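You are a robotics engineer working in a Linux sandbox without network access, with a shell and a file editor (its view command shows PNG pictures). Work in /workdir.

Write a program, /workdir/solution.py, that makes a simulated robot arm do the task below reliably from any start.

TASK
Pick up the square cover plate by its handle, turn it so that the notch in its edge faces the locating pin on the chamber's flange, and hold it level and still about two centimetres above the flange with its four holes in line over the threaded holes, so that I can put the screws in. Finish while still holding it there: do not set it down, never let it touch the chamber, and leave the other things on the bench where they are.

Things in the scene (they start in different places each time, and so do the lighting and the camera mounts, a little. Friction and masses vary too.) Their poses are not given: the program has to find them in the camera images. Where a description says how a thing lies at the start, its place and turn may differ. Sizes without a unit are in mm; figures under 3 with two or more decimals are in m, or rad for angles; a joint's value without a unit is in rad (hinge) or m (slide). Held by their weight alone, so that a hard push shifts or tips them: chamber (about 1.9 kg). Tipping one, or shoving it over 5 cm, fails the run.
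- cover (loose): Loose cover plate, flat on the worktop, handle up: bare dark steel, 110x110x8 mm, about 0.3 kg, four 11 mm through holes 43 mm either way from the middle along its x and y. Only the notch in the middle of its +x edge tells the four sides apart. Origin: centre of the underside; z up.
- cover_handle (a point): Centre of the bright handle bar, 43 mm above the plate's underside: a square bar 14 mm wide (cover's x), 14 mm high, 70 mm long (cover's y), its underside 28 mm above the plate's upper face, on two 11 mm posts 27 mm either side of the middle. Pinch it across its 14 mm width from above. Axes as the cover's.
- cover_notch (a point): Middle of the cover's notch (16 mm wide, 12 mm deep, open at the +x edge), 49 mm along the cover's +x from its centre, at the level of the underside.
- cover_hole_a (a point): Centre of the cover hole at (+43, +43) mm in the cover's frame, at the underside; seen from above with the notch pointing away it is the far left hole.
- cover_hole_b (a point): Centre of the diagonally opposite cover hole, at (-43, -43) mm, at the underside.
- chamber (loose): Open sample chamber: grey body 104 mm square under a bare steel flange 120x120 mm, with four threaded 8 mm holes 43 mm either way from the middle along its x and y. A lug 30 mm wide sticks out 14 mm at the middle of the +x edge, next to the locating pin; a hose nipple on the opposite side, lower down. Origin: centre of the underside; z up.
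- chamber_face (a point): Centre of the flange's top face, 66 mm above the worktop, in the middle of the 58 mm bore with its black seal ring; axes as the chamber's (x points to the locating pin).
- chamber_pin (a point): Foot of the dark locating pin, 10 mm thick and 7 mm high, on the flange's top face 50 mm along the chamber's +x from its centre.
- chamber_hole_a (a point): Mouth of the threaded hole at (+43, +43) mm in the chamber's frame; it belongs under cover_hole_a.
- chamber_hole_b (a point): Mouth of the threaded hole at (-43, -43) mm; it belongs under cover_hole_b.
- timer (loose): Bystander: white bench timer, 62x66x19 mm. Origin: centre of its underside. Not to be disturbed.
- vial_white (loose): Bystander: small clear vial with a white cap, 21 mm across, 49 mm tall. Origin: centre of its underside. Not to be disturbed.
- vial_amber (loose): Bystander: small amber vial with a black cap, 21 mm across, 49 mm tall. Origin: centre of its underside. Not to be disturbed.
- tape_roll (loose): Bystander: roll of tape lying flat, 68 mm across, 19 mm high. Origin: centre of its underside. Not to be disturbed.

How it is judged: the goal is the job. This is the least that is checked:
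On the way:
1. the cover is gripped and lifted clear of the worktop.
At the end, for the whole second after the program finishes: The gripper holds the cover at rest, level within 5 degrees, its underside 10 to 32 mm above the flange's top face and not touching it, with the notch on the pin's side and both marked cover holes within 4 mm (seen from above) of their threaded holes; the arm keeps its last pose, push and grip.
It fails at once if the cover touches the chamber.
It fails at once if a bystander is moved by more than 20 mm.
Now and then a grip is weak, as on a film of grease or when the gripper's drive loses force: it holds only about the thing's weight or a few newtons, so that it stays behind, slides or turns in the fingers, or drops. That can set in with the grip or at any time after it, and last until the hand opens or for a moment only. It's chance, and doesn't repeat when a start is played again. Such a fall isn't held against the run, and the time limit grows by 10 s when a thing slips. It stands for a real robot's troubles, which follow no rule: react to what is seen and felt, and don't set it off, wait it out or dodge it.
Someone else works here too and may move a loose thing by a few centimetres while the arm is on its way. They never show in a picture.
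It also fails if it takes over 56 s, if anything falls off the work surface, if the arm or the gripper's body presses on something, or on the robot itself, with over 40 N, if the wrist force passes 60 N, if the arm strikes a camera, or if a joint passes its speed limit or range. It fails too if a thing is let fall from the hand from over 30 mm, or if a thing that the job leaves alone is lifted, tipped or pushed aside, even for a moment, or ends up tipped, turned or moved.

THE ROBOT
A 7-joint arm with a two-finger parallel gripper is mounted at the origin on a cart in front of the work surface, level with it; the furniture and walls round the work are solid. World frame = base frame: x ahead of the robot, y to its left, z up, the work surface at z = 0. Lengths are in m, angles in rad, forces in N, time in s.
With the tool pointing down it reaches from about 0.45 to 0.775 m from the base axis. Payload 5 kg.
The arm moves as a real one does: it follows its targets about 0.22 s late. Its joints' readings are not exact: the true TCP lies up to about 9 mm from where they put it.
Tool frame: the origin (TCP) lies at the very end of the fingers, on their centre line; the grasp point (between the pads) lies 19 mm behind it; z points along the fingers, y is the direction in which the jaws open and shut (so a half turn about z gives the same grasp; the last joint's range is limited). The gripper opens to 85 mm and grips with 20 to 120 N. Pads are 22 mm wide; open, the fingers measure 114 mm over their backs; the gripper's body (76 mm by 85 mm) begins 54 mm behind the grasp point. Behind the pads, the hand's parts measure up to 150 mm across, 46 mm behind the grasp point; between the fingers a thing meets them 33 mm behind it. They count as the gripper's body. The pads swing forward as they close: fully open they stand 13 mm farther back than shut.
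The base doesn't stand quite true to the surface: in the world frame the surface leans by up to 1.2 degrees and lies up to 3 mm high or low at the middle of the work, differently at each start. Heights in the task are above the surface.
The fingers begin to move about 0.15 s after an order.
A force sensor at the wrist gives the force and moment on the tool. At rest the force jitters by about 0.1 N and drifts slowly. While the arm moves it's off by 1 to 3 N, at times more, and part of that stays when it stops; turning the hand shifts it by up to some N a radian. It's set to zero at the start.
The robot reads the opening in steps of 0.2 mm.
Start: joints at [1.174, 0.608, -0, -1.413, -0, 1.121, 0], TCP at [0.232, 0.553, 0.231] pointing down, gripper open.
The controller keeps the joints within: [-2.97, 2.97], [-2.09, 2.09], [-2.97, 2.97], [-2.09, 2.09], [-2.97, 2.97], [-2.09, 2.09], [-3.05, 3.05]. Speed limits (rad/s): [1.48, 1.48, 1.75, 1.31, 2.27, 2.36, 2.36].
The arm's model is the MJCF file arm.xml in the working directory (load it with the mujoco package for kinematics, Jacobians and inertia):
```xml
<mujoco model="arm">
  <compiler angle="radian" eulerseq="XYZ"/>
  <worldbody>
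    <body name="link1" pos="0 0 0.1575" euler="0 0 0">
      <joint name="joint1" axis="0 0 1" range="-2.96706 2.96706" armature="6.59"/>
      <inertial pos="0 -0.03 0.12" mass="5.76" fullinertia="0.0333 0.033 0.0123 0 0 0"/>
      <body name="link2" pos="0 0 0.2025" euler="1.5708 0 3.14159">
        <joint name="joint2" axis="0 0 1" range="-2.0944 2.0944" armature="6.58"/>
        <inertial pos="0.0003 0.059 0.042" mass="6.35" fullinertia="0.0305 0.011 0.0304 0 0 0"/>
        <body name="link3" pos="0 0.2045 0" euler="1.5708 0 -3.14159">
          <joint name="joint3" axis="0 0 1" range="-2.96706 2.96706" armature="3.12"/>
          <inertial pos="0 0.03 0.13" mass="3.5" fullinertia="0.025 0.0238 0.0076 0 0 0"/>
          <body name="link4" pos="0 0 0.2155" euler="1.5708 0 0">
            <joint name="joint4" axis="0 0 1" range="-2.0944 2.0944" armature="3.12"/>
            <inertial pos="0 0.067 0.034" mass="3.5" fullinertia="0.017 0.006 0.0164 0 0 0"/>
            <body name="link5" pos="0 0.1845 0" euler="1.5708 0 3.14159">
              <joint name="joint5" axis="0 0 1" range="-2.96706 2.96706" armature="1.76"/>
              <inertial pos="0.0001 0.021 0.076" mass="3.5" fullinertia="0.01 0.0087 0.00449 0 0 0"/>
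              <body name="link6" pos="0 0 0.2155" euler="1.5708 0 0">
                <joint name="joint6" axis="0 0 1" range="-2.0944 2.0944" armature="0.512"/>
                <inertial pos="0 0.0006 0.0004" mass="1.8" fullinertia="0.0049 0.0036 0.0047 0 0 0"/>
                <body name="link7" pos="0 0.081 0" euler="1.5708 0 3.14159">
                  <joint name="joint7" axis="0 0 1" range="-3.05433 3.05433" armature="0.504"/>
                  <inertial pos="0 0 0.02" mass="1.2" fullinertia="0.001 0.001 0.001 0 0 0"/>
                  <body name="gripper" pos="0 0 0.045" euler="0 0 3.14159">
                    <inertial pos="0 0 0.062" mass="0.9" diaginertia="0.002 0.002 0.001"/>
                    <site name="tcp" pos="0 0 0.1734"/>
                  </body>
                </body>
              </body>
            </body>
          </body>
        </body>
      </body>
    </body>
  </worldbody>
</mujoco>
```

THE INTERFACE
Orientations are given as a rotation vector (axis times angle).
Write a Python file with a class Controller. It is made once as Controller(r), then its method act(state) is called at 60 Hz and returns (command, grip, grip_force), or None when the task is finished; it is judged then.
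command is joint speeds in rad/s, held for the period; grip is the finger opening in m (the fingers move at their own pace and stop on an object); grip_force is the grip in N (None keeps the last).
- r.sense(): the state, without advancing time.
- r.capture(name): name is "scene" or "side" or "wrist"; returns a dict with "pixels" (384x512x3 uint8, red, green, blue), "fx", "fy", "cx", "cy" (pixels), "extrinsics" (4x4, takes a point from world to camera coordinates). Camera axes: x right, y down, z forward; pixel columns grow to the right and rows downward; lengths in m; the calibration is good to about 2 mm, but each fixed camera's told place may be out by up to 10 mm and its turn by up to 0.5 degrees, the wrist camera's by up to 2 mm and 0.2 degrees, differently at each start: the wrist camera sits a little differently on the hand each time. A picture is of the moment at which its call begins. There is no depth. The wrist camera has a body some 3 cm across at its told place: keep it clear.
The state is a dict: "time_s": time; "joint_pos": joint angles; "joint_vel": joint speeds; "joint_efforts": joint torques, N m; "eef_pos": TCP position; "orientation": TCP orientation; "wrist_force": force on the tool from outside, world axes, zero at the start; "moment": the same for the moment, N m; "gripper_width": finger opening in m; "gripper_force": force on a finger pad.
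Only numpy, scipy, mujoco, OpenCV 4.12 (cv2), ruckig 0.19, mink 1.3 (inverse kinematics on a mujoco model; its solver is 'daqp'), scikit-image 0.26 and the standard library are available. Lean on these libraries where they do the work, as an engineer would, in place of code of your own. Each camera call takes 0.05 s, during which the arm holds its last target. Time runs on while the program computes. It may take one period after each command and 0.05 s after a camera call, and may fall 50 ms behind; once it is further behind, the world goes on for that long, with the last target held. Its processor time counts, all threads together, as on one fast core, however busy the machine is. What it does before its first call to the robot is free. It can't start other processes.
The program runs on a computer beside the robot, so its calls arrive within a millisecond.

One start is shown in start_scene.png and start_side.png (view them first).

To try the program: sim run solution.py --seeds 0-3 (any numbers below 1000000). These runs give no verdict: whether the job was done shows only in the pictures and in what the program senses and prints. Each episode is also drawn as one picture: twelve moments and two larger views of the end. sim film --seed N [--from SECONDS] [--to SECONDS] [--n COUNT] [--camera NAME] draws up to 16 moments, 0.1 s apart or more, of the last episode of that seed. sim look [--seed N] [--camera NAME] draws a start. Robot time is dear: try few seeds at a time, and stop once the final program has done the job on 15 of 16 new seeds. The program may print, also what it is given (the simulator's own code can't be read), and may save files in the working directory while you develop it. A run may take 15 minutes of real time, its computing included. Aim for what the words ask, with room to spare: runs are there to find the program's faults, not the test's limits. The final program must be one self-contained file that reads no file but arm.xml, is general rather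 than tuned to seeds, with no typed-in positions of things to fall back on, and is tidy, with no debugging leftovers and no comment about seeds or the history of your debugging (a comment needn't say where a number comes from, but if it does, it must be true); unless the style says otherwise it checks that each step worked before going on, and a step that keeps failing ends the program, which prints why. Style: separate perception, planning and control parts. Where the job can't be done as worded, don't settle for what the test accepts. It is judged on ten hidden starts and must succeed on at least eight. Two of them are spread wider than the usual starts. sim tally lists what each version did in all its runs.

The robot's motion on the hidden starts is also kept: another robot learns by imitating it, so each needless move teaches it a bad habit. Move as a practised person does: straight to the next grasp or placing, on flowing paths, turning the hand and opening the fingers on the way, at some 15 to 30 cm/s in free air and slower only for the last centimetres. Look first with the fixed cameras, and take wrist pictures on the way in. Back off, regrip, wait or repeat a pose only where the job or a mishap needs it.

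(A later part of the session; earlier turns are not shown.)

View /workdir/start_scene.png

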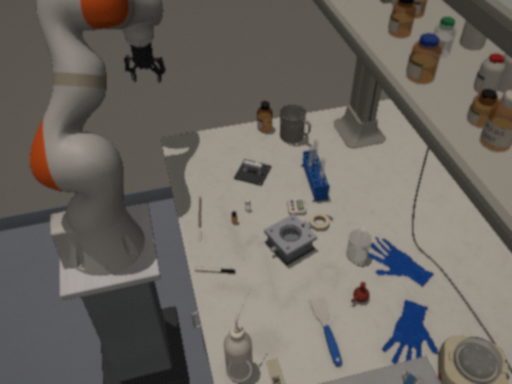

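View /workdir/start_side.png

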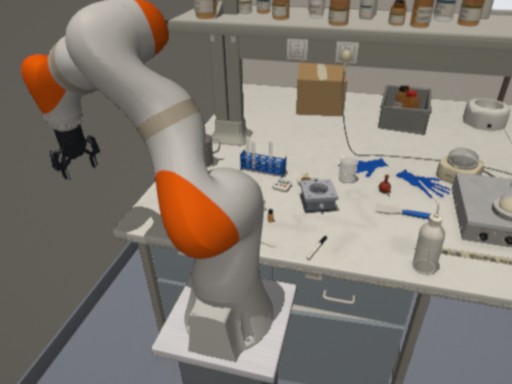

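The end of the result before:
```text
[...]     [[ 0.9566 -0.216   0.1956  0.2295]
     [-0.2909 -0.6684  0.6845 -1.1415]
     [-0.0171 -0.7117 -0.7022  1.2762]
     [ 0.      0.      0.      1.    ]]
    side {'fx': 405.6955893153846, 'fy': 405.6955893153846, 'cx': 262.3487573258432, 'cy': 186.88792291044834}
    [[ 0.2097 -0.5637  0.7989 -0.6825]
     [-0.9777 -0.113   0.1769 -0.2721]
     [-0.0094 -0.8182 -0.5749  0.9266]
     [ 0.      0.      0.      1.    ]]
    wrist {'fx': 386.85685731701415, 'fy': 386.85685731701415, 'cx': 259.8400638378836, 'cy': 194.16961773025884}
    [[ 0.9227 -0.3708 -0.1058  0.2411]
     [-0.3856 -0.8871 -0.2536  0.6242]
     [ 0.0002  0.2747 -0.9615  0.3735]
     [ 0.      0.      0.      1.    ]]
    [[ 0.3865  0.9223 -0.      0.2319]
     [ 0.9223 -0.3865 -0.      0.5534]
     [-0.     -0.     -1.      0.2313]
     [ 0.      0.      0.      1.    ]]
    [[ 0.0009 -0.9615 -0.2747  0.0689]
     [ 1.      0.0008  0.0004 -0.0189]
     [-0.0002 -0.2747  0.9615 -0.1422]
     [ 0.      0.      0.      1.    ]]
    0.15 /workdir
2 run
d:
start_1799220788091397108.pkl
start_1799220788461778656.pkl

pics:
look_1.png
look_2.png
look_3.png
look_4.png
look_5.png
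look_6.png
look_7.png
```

```bash
cd /workdir; cat > v1.py <<'E'
import pickle,glob,cv2,numpy as np
rows=[]
for f in sorted(glob.glob('d/start_*.pkl')):
    d=pickle.load(open(f,'rb')); row=[]
    for n in('scene','side'):
        c=d[n];K=np.array([[c['fx'],0,c['cx']],[0,c['fy'],c['cy']],[0,0,1]]);P=K@c['extrinsics'][:3]
        A=np.array([[.001,0,.3],[0,-.001,.55],[0,0,0],[0,0,1]])
        im=cv2.warpPerspective(c['pixels'],P@A,(600,1100),flags=cv2.WARP_INVERSE_MAP|cv2.INTER_CUBIC)
        for x in range(0,600,100): cv2.line(im,(x,0),(x,15),(255,0,0))
        for y in range(50,1100,100): cv2.putText(im,'%.1f'%(.55-y/1000),(0,y),0,.4,(255,0,0))
        row.append(im)
    rows+=row
cv2.imwrite('m.png',cv2.resize(np.hstack(rows)[...,::-1],None,fx=.8,fy=.8))
E
python v1.py; MUJOCO_GL=osmesa python -c "
import mujoco;print(mujoco.__version__);m=mujoco.MjModel.from_xml_path('arm.xml');r=mujoco.Renderer(m)" 2>&1|tail -1;MUJOCO_GL=egl python -c "
import mujoco;m=mujoco.MjModel.from_xml_path('arm.xml');r=mujoco.Renderer(m)" 2>&1|tail -1; python -c "import matplotlib"
```

View /workdir/m.png

```text
AttributeError: 'NoneType' object has no attribute 'glGetError'
AttributeError: 'NoneType' object has no attribute 'eglQueryString'
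Traceback (most recent call last):
  File "<string>", line 1, in <module>
    import matplotlib
ModuleNotFoundError: No module named 'matplotlib'
```

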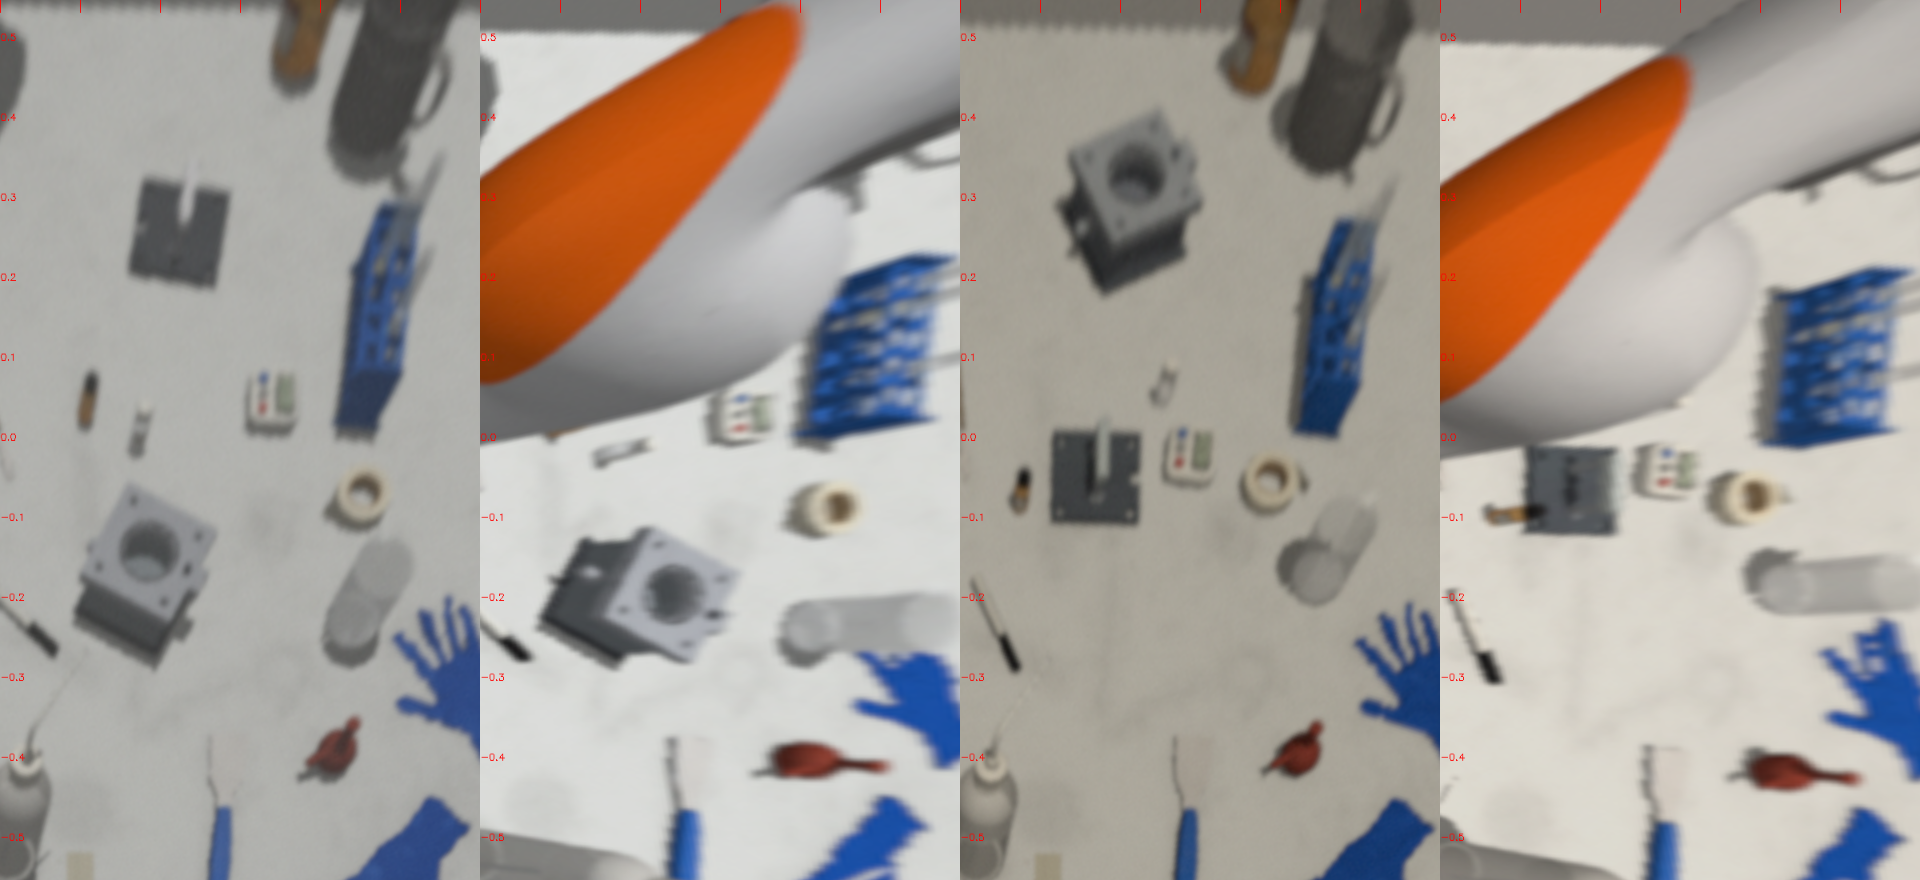

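```bash
cd /workdir; cat > probe2.py <<'E'
import numpy as np, pickle, time, mujoco
from scipy.spatial.transform import Rotation as Ro
from ruckig import Ruckig, InputParameter, OutputParameter, Result
DT=1/60
class Controller:
    def __init__(s,r):
        s.r=r; s.m=mujoco.MjModel.from_xml_path('arm.xml'); s.d=mujoco.MjData(s.m); s.g=None; s.log=[]; s.im=[]; s.grip=.085
    def fk(s,q):
        s.d.qpos[:]=q; mujoco.mj_kinematics(s.m,s.d); mujoco.mj_comPos(s.m,s.d)
        J=np.zeros((6,7)); mujoco.mj_jacSite(s.m,s.d,J[:3],J[3:],0)
        return s.d.site_xpos[0].copy(),s.d.site_xmat[0].reshape(3,3).copy(),J
    def cap(s,names=('wrist',)):
        for n in names:
            st=s.r.sense(); s.im.append((n,st,s.r.capture(n)))
    def go(s,p,every=0,hold=0):
        s.i.target_position=list(p);k=0
        while True:
            res=s.o.update(s.i,s.out); s.out.pass_to_input(s.i); x=np.array(s.out.new_position)
            R=Ro.from_euler('z',x[3]).as_matrix()@np.diag([1,-1,-1.]); q=s.q.copy()
            for _ in range(2):
                pp,RR,J=s.fk(q); e=np.r_[x[:3]-pp,Ro.from_matrix(R@RR.T).as_rotvec(),-q[2]]
                q+=np.linalg.solve(np.vstack([J,np.eye(7)[2]]),e)
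            v=(q-s.q)/DT; s.q=q
            yield v
            k+=1
            if every and k%every==0: s.cap()
            if res==Result.Finished:
                hold-=1
                if hold<0: return
    def run(s,st):
        s.q=st['joint_pos'].copy(); p,R,_=s.fk(s.q)
        s.o=Ruckig(4,DT); s.i=InputParameter(4); s.out=OutputParameter(4)
        s.i.current_position=[*p,np.arctan2(R[1,0],R[0,0])]; s.i.max_velocity=[.25,.25,.2,1.2]; s.i.max_acceleration=[.6,.6,.6,3];s.i.max_jerk=[4,4,4,20]
        s.cap(('scene','side')); s.grip=.05
        yield from s.go([.47,-.058,.16,np.pi/2],15,30)
        s.cap(('wrist','scene','side'))
        yield from s.go([.47,-.058,.07,np.pi/2],15,30)
        s.cap()
        yield from s.go([.47,-.058,.024,np.pi/2],0,30)
        s.cap(); s.grip=0
        yield from s.go([.47,-.058,.024,np.pi/2],0,60)
        s.cap(('wrist','scene','side'))
        yield from s.go([.47,-.058,.17,np.pi/2],0,30)
        s.cap()
        yield from s.go([.505,.27,.17,np.pi/2+.55],12,30)
        s.cap(('wrist','scene','side'))
        yield from s.go([.505,.27,.115,np.pi/2+.55],12,40)
        s.cap(('wrist','scene','side'))
    def act(s,st):
        if s.g is None: s.g=s.run(st)
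        v=next(s.g,None)
        if v is None:
            pickle.dump((s.log,s.im),open('d/probe2.pkl','wb')); return None
        s.log.append((st,s.r.sense()['time_s'],s.q.copy(),v))
        return v,s.grip,60
E
sim run probe2.py --seeds 1; python -c "
import pickle,cv2,numpy as np
log,im=pickle.load(open('d/probe2.pkl','rb'))
w=[]
for k,(n,st,c) in enumerate(im):
    if n=='wrist':
        p=c['pixels'][...,::-1].copy();cv2.putText(p,'%d %.2f'%(k,st['time_s']),(5,25),0,.8,(0,0,255),2);w.append(p)
while len(w)%6:w.append(w[0]*0)
cv2.imwrite('m.png',cv2.resize(np.vstack([np.hstack(w[i:i+6]) for i in range(0,len(w),6)]),None,fx=.65,fy=.65,interpolation=cv2.INTER_AREA))"
```

View /workdir/m.png

```text
seed 1: ran (16.77 s)
  peaks (forces smoothed over 0.04 s; joint_speed as a share of its limit): {'wrist_N': 6.85, 'joint_speed': 0.4}
seed 1 drawn, picture: /workdir/pics/film_3_1.png
1 run
```

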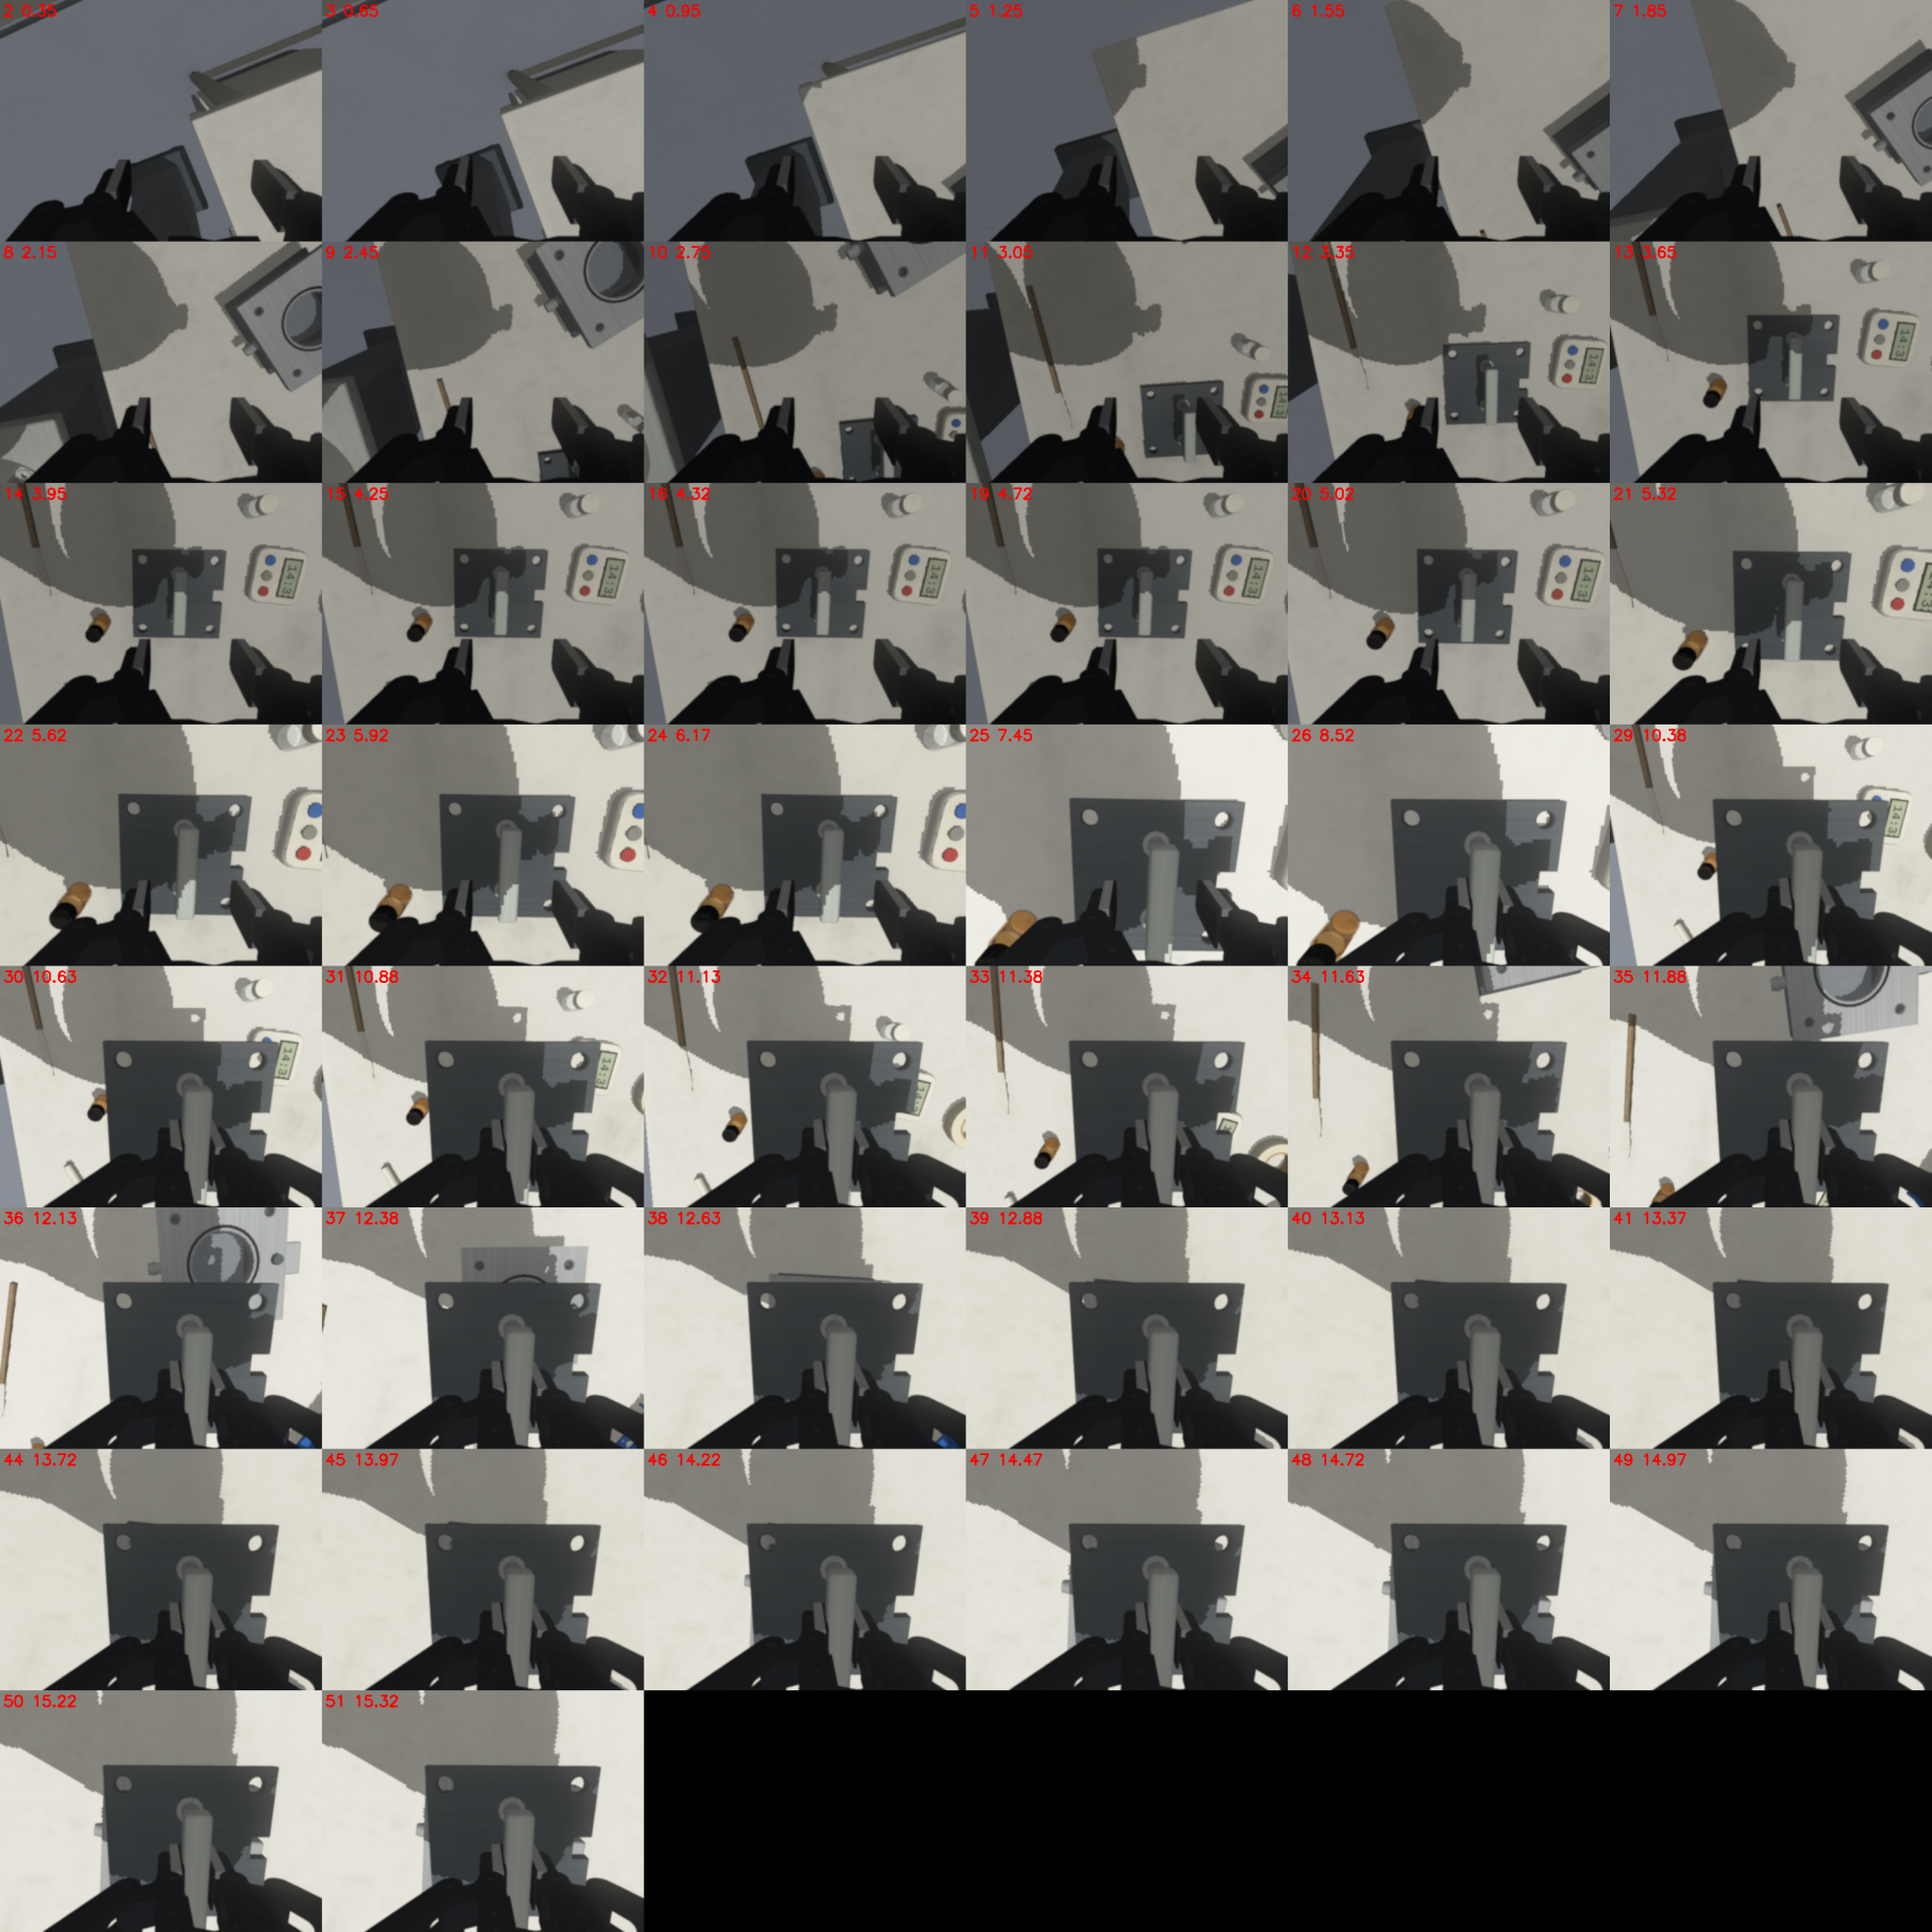

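```bash
cd /workdir; python -c "
import pickle,cv2,numpy as np
np.set_printoptions(precision=4,suppress=True,linewidth=170)
log,im=pickle.load(open('d/probe2.pkl','rb'))
t=np.array([l[0]['time_s'] for l in log]);q=np.array([l[0]['joint_pos'] for l in log]);qc=np.array([l[2] for l in log]);v=np.array([l[3] for l in log]);qd=np.array([l[0]['joint_vel'] for l in log])
for i in list(range(0,20,2))+list(range(60,100)):print(round(t[i],3),round(log[i][1],3),'%.4f %.4f %.3f %.3f'%(qc[i,0],q[i,0],v[i,0],qd[i,0]))
for i in range(0,len(t),12):print('%.2f'%t[i],log[i][0]['wrist_force'].round(2),log[i][0]['moment'].round(3),round(log[i][0]['gripper_width'],4),round(log[i][0]['gripper_force'],1),'%.4f'%abs(qc[i]-q[i]).max(),log[i][0]['eef_pos'])
g=lambda k:cv2.resize(im[k][2]['pixels'][...,::-1],None,fx=1.8,fy=1.8,interpolation=cv2.INTER_CUBIC)
cv2.imwrite('m.png',np.vstack([np.hstack([g(a),g(b)]) for a,b in[(22,36),(37,51),(52,53)]]))"
```

View /workdir/m.png

View /workdir/pics/film_3_1.png

```text
0.0 0.1 1.1740 1.1740 -0.000 -0.003
0.133 0.133 1.1738 1.1740 -0.008 -0.002
0.167 0.167 1.1732 1.1740 -0.025 0.001
0.2 0.2 1.1717 1.1740 -0.051 0.001
0.233 0.233 1.1691 1.1739 -0.088 -0.002
0.267 0.267 1.1651 1.1738 -0.129 -0.007
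0.3 0.3 1.1599 1.1734 -0.164 -0.017
0.333 0.333 1.1537 1.1726 -0.193 -0.033
0.417 0.417 1.1467 1.1679 -0.216 -0.080
0.45 0.45 1.1390 1.1652 -0.234 -0.080
1.25 1.3 0.8766 0.9697 -0.470 -0.375
1.317 1.317 0.8687 0.9438 -0.474 -0.389
1.333 1.333 0.8607 0.9374 -0.479 -0.371
1.35 1.35 0.8526 0.9313 -0.483 -0.348
1.367 1.367 0.8445 0.9257 -0.488 -0.333
1.383 1.383 0.8363 0.9201 -0.492 -0.331
1.4 1.4 0.8280 0.9146 -0.497 -0.329
1.417 1.417 0.8197 0.9090 -0.501 -0.337
1.433 1.433 0.8113 0.9032 -0.505 -0.348
1.45 1.45 0.8028 0.8973 -0.510 -0.363
1.467 1.467 0.7942 0.8912 -0.514 -0.374
1.483 1.483 0.7855 0.8848 -0.519 -0.385
1.5 1.5 0.7768 0.8782 -0.523 -0.400
1.517 1.517 0.7680 0.8715 -0.527 -0.408
1.533 1.533 0.7592 0.8646 -0.532 -0.426
1.55 1.6 0.7503 0.8574 -0.536 -0.433
1.617 1.617 0.7412 0.8274 -0.540 -0.453
1.633 1.633 0.7322 0.8201 -0.544 -0.430
1.65 1.65 0.7230 0.8132 -0.548 -0.402
1.667 1.667 0.7138 0.8066 -0.553 -0.385
1.683 1.683 0.7046 0.8003 -0.557 -0.377
1.7 1.7 0.6952 0.7939 -0.561 -0.379
1.717 1.717 0.6858 0.7875 -0.565 -0.389
1.733 1.733 0.6763 0.7809 -0.568 -0.401
1.75 1.75 0.6668 0.7741 -0.572 -0.413
1.767 1.767 0.6572 0.7671 -0.576 -0.427
1.783 1.783 0.6475 0.7599 -0.580 -0.439
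1.8 1.8 0.6378 0.7524 -0.583 -0.451
1.817 1.817 0.6280 0.7447 -0.587 -0.465
1.833 1.833 0.6182 0.7368 -0.590 -0.478
1.85 1.9 0.6083 0.7287 -0.594 -0.488
1.917 1.917 0.5983 0.6949 -0.597 -0.506
1.933 1.933 0.5883 0.6866 -0.600 -0.479
1.95 1.95 0.5783 0.6788 -0.603 -0.449
1.967 1.967 0.5682 0.6715 -0.606 -0.433
1.983 1.983 0.5580 0.6643 -0.609 -0.425
2.0 2.0 0.5478 0.6572 -0.612 -0.424
2.017 2.017 0.5376 0.6500 -0.615 -0.434
2.033 2.033 0.5273 0.6427 -0.617 -0.446
2.05 2.05 0.5170 0.6351 -0.620 -0.460
0.00 [0. 0. 0.] [ 0.003 -0.007  0.002] 0.0853 0.0 0.0001 [0.2319 0.5534 0.2313]
0.30 [-0.41  0.43  0.33] [0.017 0.017 0.001] 0.0798 0.0 0.0307 [0.2321 0.5531 0.2311]
0.55 [-0.13  2.47  0.87] [ 0.056  0.031 -0.003] 0.05 0.0 0.0688 [0.24   0.5442 0.2276]
0.80 [-0.34  0.16  0.24] [ 0.037 -0.    -0.001] 0.05 0.0 0.1027 [0.2573 0.5121 0.2225]
1.05 [-0.43 -1.87  1.31] [-0.106 -0.055 -0.004] 0.05 0.0 0.0938 [0.2762 0.4631 0.2173]
1.25 [-0.14  0.79  0.17] [ 0.028  0.008 -0.003] 0.05 0.0 0.1226 [0.2903 0.4234 0.2133]
1.50 [-0.33  0.66 -0.26] [ 0.023  0.009 -0.003] 0.05 0.0 0.1301 [0.3084 0.3717 0.2081]
1.75 [-0.8   1.4  -0.65] [ 0.022  0.012 -0.   ] 0.05 0.0 0.1349 [0.3267 0.3194 0.2029]
2.00 [-0.05  0.64 -0.77] [-0.001 -0.001 -0.008] 0.05 0.0 0.1355 [0.3454 0.2664 0.1976]
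2.25 [ 2.73 -1.21 -1.1 ] [-0.102 -0.043  0.001] 0.05 0.0 0.1323 [0.364  0.2135 0.1922]
2.45 [-0.32 -0.85  0.58] [ 0.008 -0.    -0.   ] 0.05 0.0 0.1652 [0.378  0.1735 0.1882]
2.70 [ 0.06 -0.67  1.26] [0.024 0.015 0.001] 0.05 0.0 0.1595 [0.396  0.1219 0.1831]
2.95 [-1.84  0.15  0.36] [0.022 0.016 0.001] 0.05 0.0 0.1478 [0.4142 0.0697 0.1779]
3.20 [ 1.51  0.16 -1.69] [-0.017 -0.003 -0.003] 0.05 0.0 0.1246 [0.4328 0.0169 0.1726]
3.45 [ 0.66 -1.12  0.78] [-0.102 -0.045 -0.003] 0.05 0.0 0.0754 [ 0.4512 -0.0284  0.1674]
3.65 [ 0.77 -0.46 -1.44] [-0.06  -0.02   0.002] 0.05 0.0 0.0356 [ 0.4633 -0.0489  0.1634]
3.90 [-0.14  0.14 -0.14] [-0.023 -0.013  0.002] 0.05 0.0 0.0045 [ 0.4692 -0.0569  0.1604]
4.15 [0.25 0.24 0.01] [-0.021 -0.001 -0.004] 0.05 0.0 0.0005 [ 0.4699 -0.0579  0.1601]
4.55 [ 0.07  0.34 -0.06] [-0.021  0.006 -0.   ] 0.05 0.0 0.0016 [ 0.47  -0.058  0.16 ]
4.80 [0.23 0.21 0.41] [-0.024  0.002 -0.001] 0.05 0.0 0.0285 [ 0.4701 -0.058   0.1565]
5.00 [-0.52 -0.45  2.03] [-0.014 -0.002  0.001] 0.05 0.0 0.0771 [ 0.4703 -0.058   0.1429]
5.25 [ 0.11  0.98 -1.52] [-0.019 -0.001 -0.002] 0.05 0.0 0.0686 [ 0.4703 -0.0581  0.1095]
5.50 [ 0.01 -0.32 -0.42] [-0.013  0.001  0.001] 0.05 0.0 0.0230 [ 0.4701 -0.058   0.0804]
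5.75 [ 0.22  0.81 -0.32] [-0.008 -0.002  0.005] 0.05 0.0 0.0030 [ 0.47   -0.058   0.0713]
6.00 [-0.22 -0.01  0.09] [-0.015  0.003 -0.002] 0.05 0.0 0.0003 [ 0.47   -0.058   0.0701]
6.25 [0.04 0.28 0.1 ] [-0.018 -0.001 -0.005] 0.05 0.0 0.0002 [ 0.47  -0.058  0.07 ]
6.45 [0.3  0.14 0.26] [-0.014  0.002  0.001] 0.05 0.0 0.0192 [ 0.4701 -0.058   0.0694]
6.65 [ 0.08 -0.58  0.77] [-0.004 -0.009 -0.009] 0.05 0.0 0.0499 [ 0.4702 -0.058   0.0596]
6.85 [ 0.09  0.72 -1.29] [-0.017 -0.005 -0.004] 0.05 0.0 0.0333 [ 0.4702 -0.058   0.0396]
7.05 [ 0.57  0.18 -0.82] [-0.018  0.002 -0.008] 0.05 0.0 0.0074 [ 0.47   -0.058   0.0274]
7.25 [ 0.03  0.08 -0.25] [-0.017 -0.003 -0.005] 0.05 0.0 0.0012 [ 0.47   -0.058   0.0246]
7.45 [0.19 0.11 0.08] [-0.023  0.003 -0.   ] 0.05 0.0 0.0002 [ 0.47   -0.058   0.0241]
7.70 [ 0.13  0.04 -0.01] [-0.01  -0.006  0.006] 0.0441 0.0 0.0000 [ 0.47  -0.058  0.024]
7.90 [-0.38 -0.1   1.53] [-0.068  0.654 -0.042] 0.0143 2.7 0.0000 [ 0.47  -0.058  0.024]
8.10 [-0.41  0.16  6.27] [ 0.013  0.183 -0.054] 0.0131 58.4 0.0002 [ 0.4701 -0.058   0.0241]
8.30 [-0.46  0.17  6.35] [ 0.014  0.193 -0.047] 0.0131 58.4 0.0002 [ 0.4701 -0.058   0.0241]
8.50 [-0.32  0.25  6.39] [ 0.026  0.2   -0.048] 0.0131 58.4 0.0002 [ 0.4701 -0.058   0.0241]
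8.85 [ 0.19  0.07 -2.69] [ 0.01   0.013 -0.005] 0.0131 58.2 0.0111 [ 0.47   -0.058   0.0242]
9.05 [ 0.85  0.07 -4.93] [-0.018 -0.003  0.007] 0.0131 58.2 0.0550 [ 0.4698 -0.058   0.0306]
9.25 [ 0.97  0.44 -3.13] [-0.026 -0.003 -0.001] 0.0131 58.2 0.0873 [ 0.4701 -0.058   0.0548]
9.45 [-0.76  1.36 -3.73] [-0.027 -0.004  0.004] 0.0131 58.2 0.0990 [ 0.4704 -0.0581  0.0912]
9.65 [ 0.4  -0.73 -2.64] [-0.03  -0.006 -0.001] 0.0131 58.2 0.0786 [ 0.4705 -0.0581  0.1297]
9.85 [ 0.24 -0.1  -1.34] [-0.03  -0.009 -0.002] 0.0131 58.2 0.0291 [ 0.4704 -0.058   0.1576]
10.05 [ 0.77  0.43 -2.22] [-0.032 -0.001 -0.001] 0.0131 58.2 0.0056 [ 0.4701 -0.058   0.1677]
10.25 [ 0.28  0.12 -2.98] [-0.029  0.006 -0.002] 0.0131 58.2 0.0009 [ 0.4699 -0.058   0.1696]
10.50 [ 0.19  0.15 -3.13] [-0.027 -0.008 -0.006] 0.0131 58.2 0.0011 [ 0.4699 -0.058   0.1699]
10.75 [ 0.17  0.18 -3.6 ] [-0.049  0.002  0.004] 0.0131 58.3 0.0242 [ 0.4712 -0.0557  0.1699]
11.00 [ 0.1  -0.91 -2.63] [-0.023 -0.008 -0.001] 0.0131 58.3 0.0643 [ 0.4749 -0.0382  0.1699]
11.25 [ 1.26  1.53 -2.15] [ 0.027 -0.015 -0.009] 0.0131 58.3 0.0864 [0.4792 0.0003 0.1699]
11.50 [-0.19  0.89 -3.74] [ 0.068 -0.019 -0.006] 0.0131 58.3 0.0870 [0.4834 0.0486 0.1699]
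11.75 [ 0.4   0.35 -2.54] [ 0.073 -0.011  0.001] 0.0131 58.3 0.0830 [0.4875 0.0983 0.1699]
12.00 [ 1.82  0.14 -3.84] [ 0.078 -0.015 -0.002] 0.0131 58.3 0.0776 [0.4915 0.1483 0.17  ]
12.25 [-0.2   2.59 -2.77] [ 0.088 -0.018 -0.003] 0.0131 58.3 0.0664 [0.4956 0.1981 0.17  ]
12.50 [-0.79  1.83 -1.51] [ 0.092 -0.014 -0.013] 0.0131 58.3 0.0458 [0.4994 0.2409 0.17  ]
12.75 [-0.3   0.34 -2.26] [ 0.059 -0.015 -0.004] 0.0131 58.3 0.0157 [0.503  0.2639 0.1699]
13.00 [ 0.29  0.09 -2.87] [ 0.001 -0.017 -0.004] 0.0131 58.3 0.0020 [0.5047 0.2693 0.1699]
13.25 [ 0.26  0.47 -3.03] [-0.003 -0.005 -0.005] 0.0131 58.3 0.0003 [0.5049 0.2699 0.1699]
13.60 [ 0.22  0.39 -3.  ] [-0.017 -0.009 -0.013] 0.0131 58.3 0.0013 [0.5049 0.27   0.1699]
13.85 [ 0.45  0.61 -3.31] [-0.015  0.001 -0.012] 0.0131 58.3 0.0257 [0.505  0.27   0.1672]
14.10 [ 0.12  0.59 -2.6 ] [-0.022 -0.002 -0.003] 0.0131 58.3 0.0442 [0.505  0.27   0.1498]
14.35 [-0.01  0.26 -3.43] [-0.011  0.003  0.001] 0.0131 58.3 0.0219 [0.5049 0.27   0.1264]
14.60 [ 0.48  0.74 -3.61] [-0.008 -0.002 -0.005] 0.0131 58.3 0.0033 [0.5049 0.2699 0.1165]
14.85 [ 0.16  0.52 -2.94] [ 0.001 -0.013 -0.003] 0.0131 58.3 0.0003 [0.5049 0.27   0.1151]
15.10 [ 0.24  0.27 -3.03] [ 0.    -0.009 -0.002] 0.0131 58.3 0.0001 [0.5049 0.2699 0.1149]
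```

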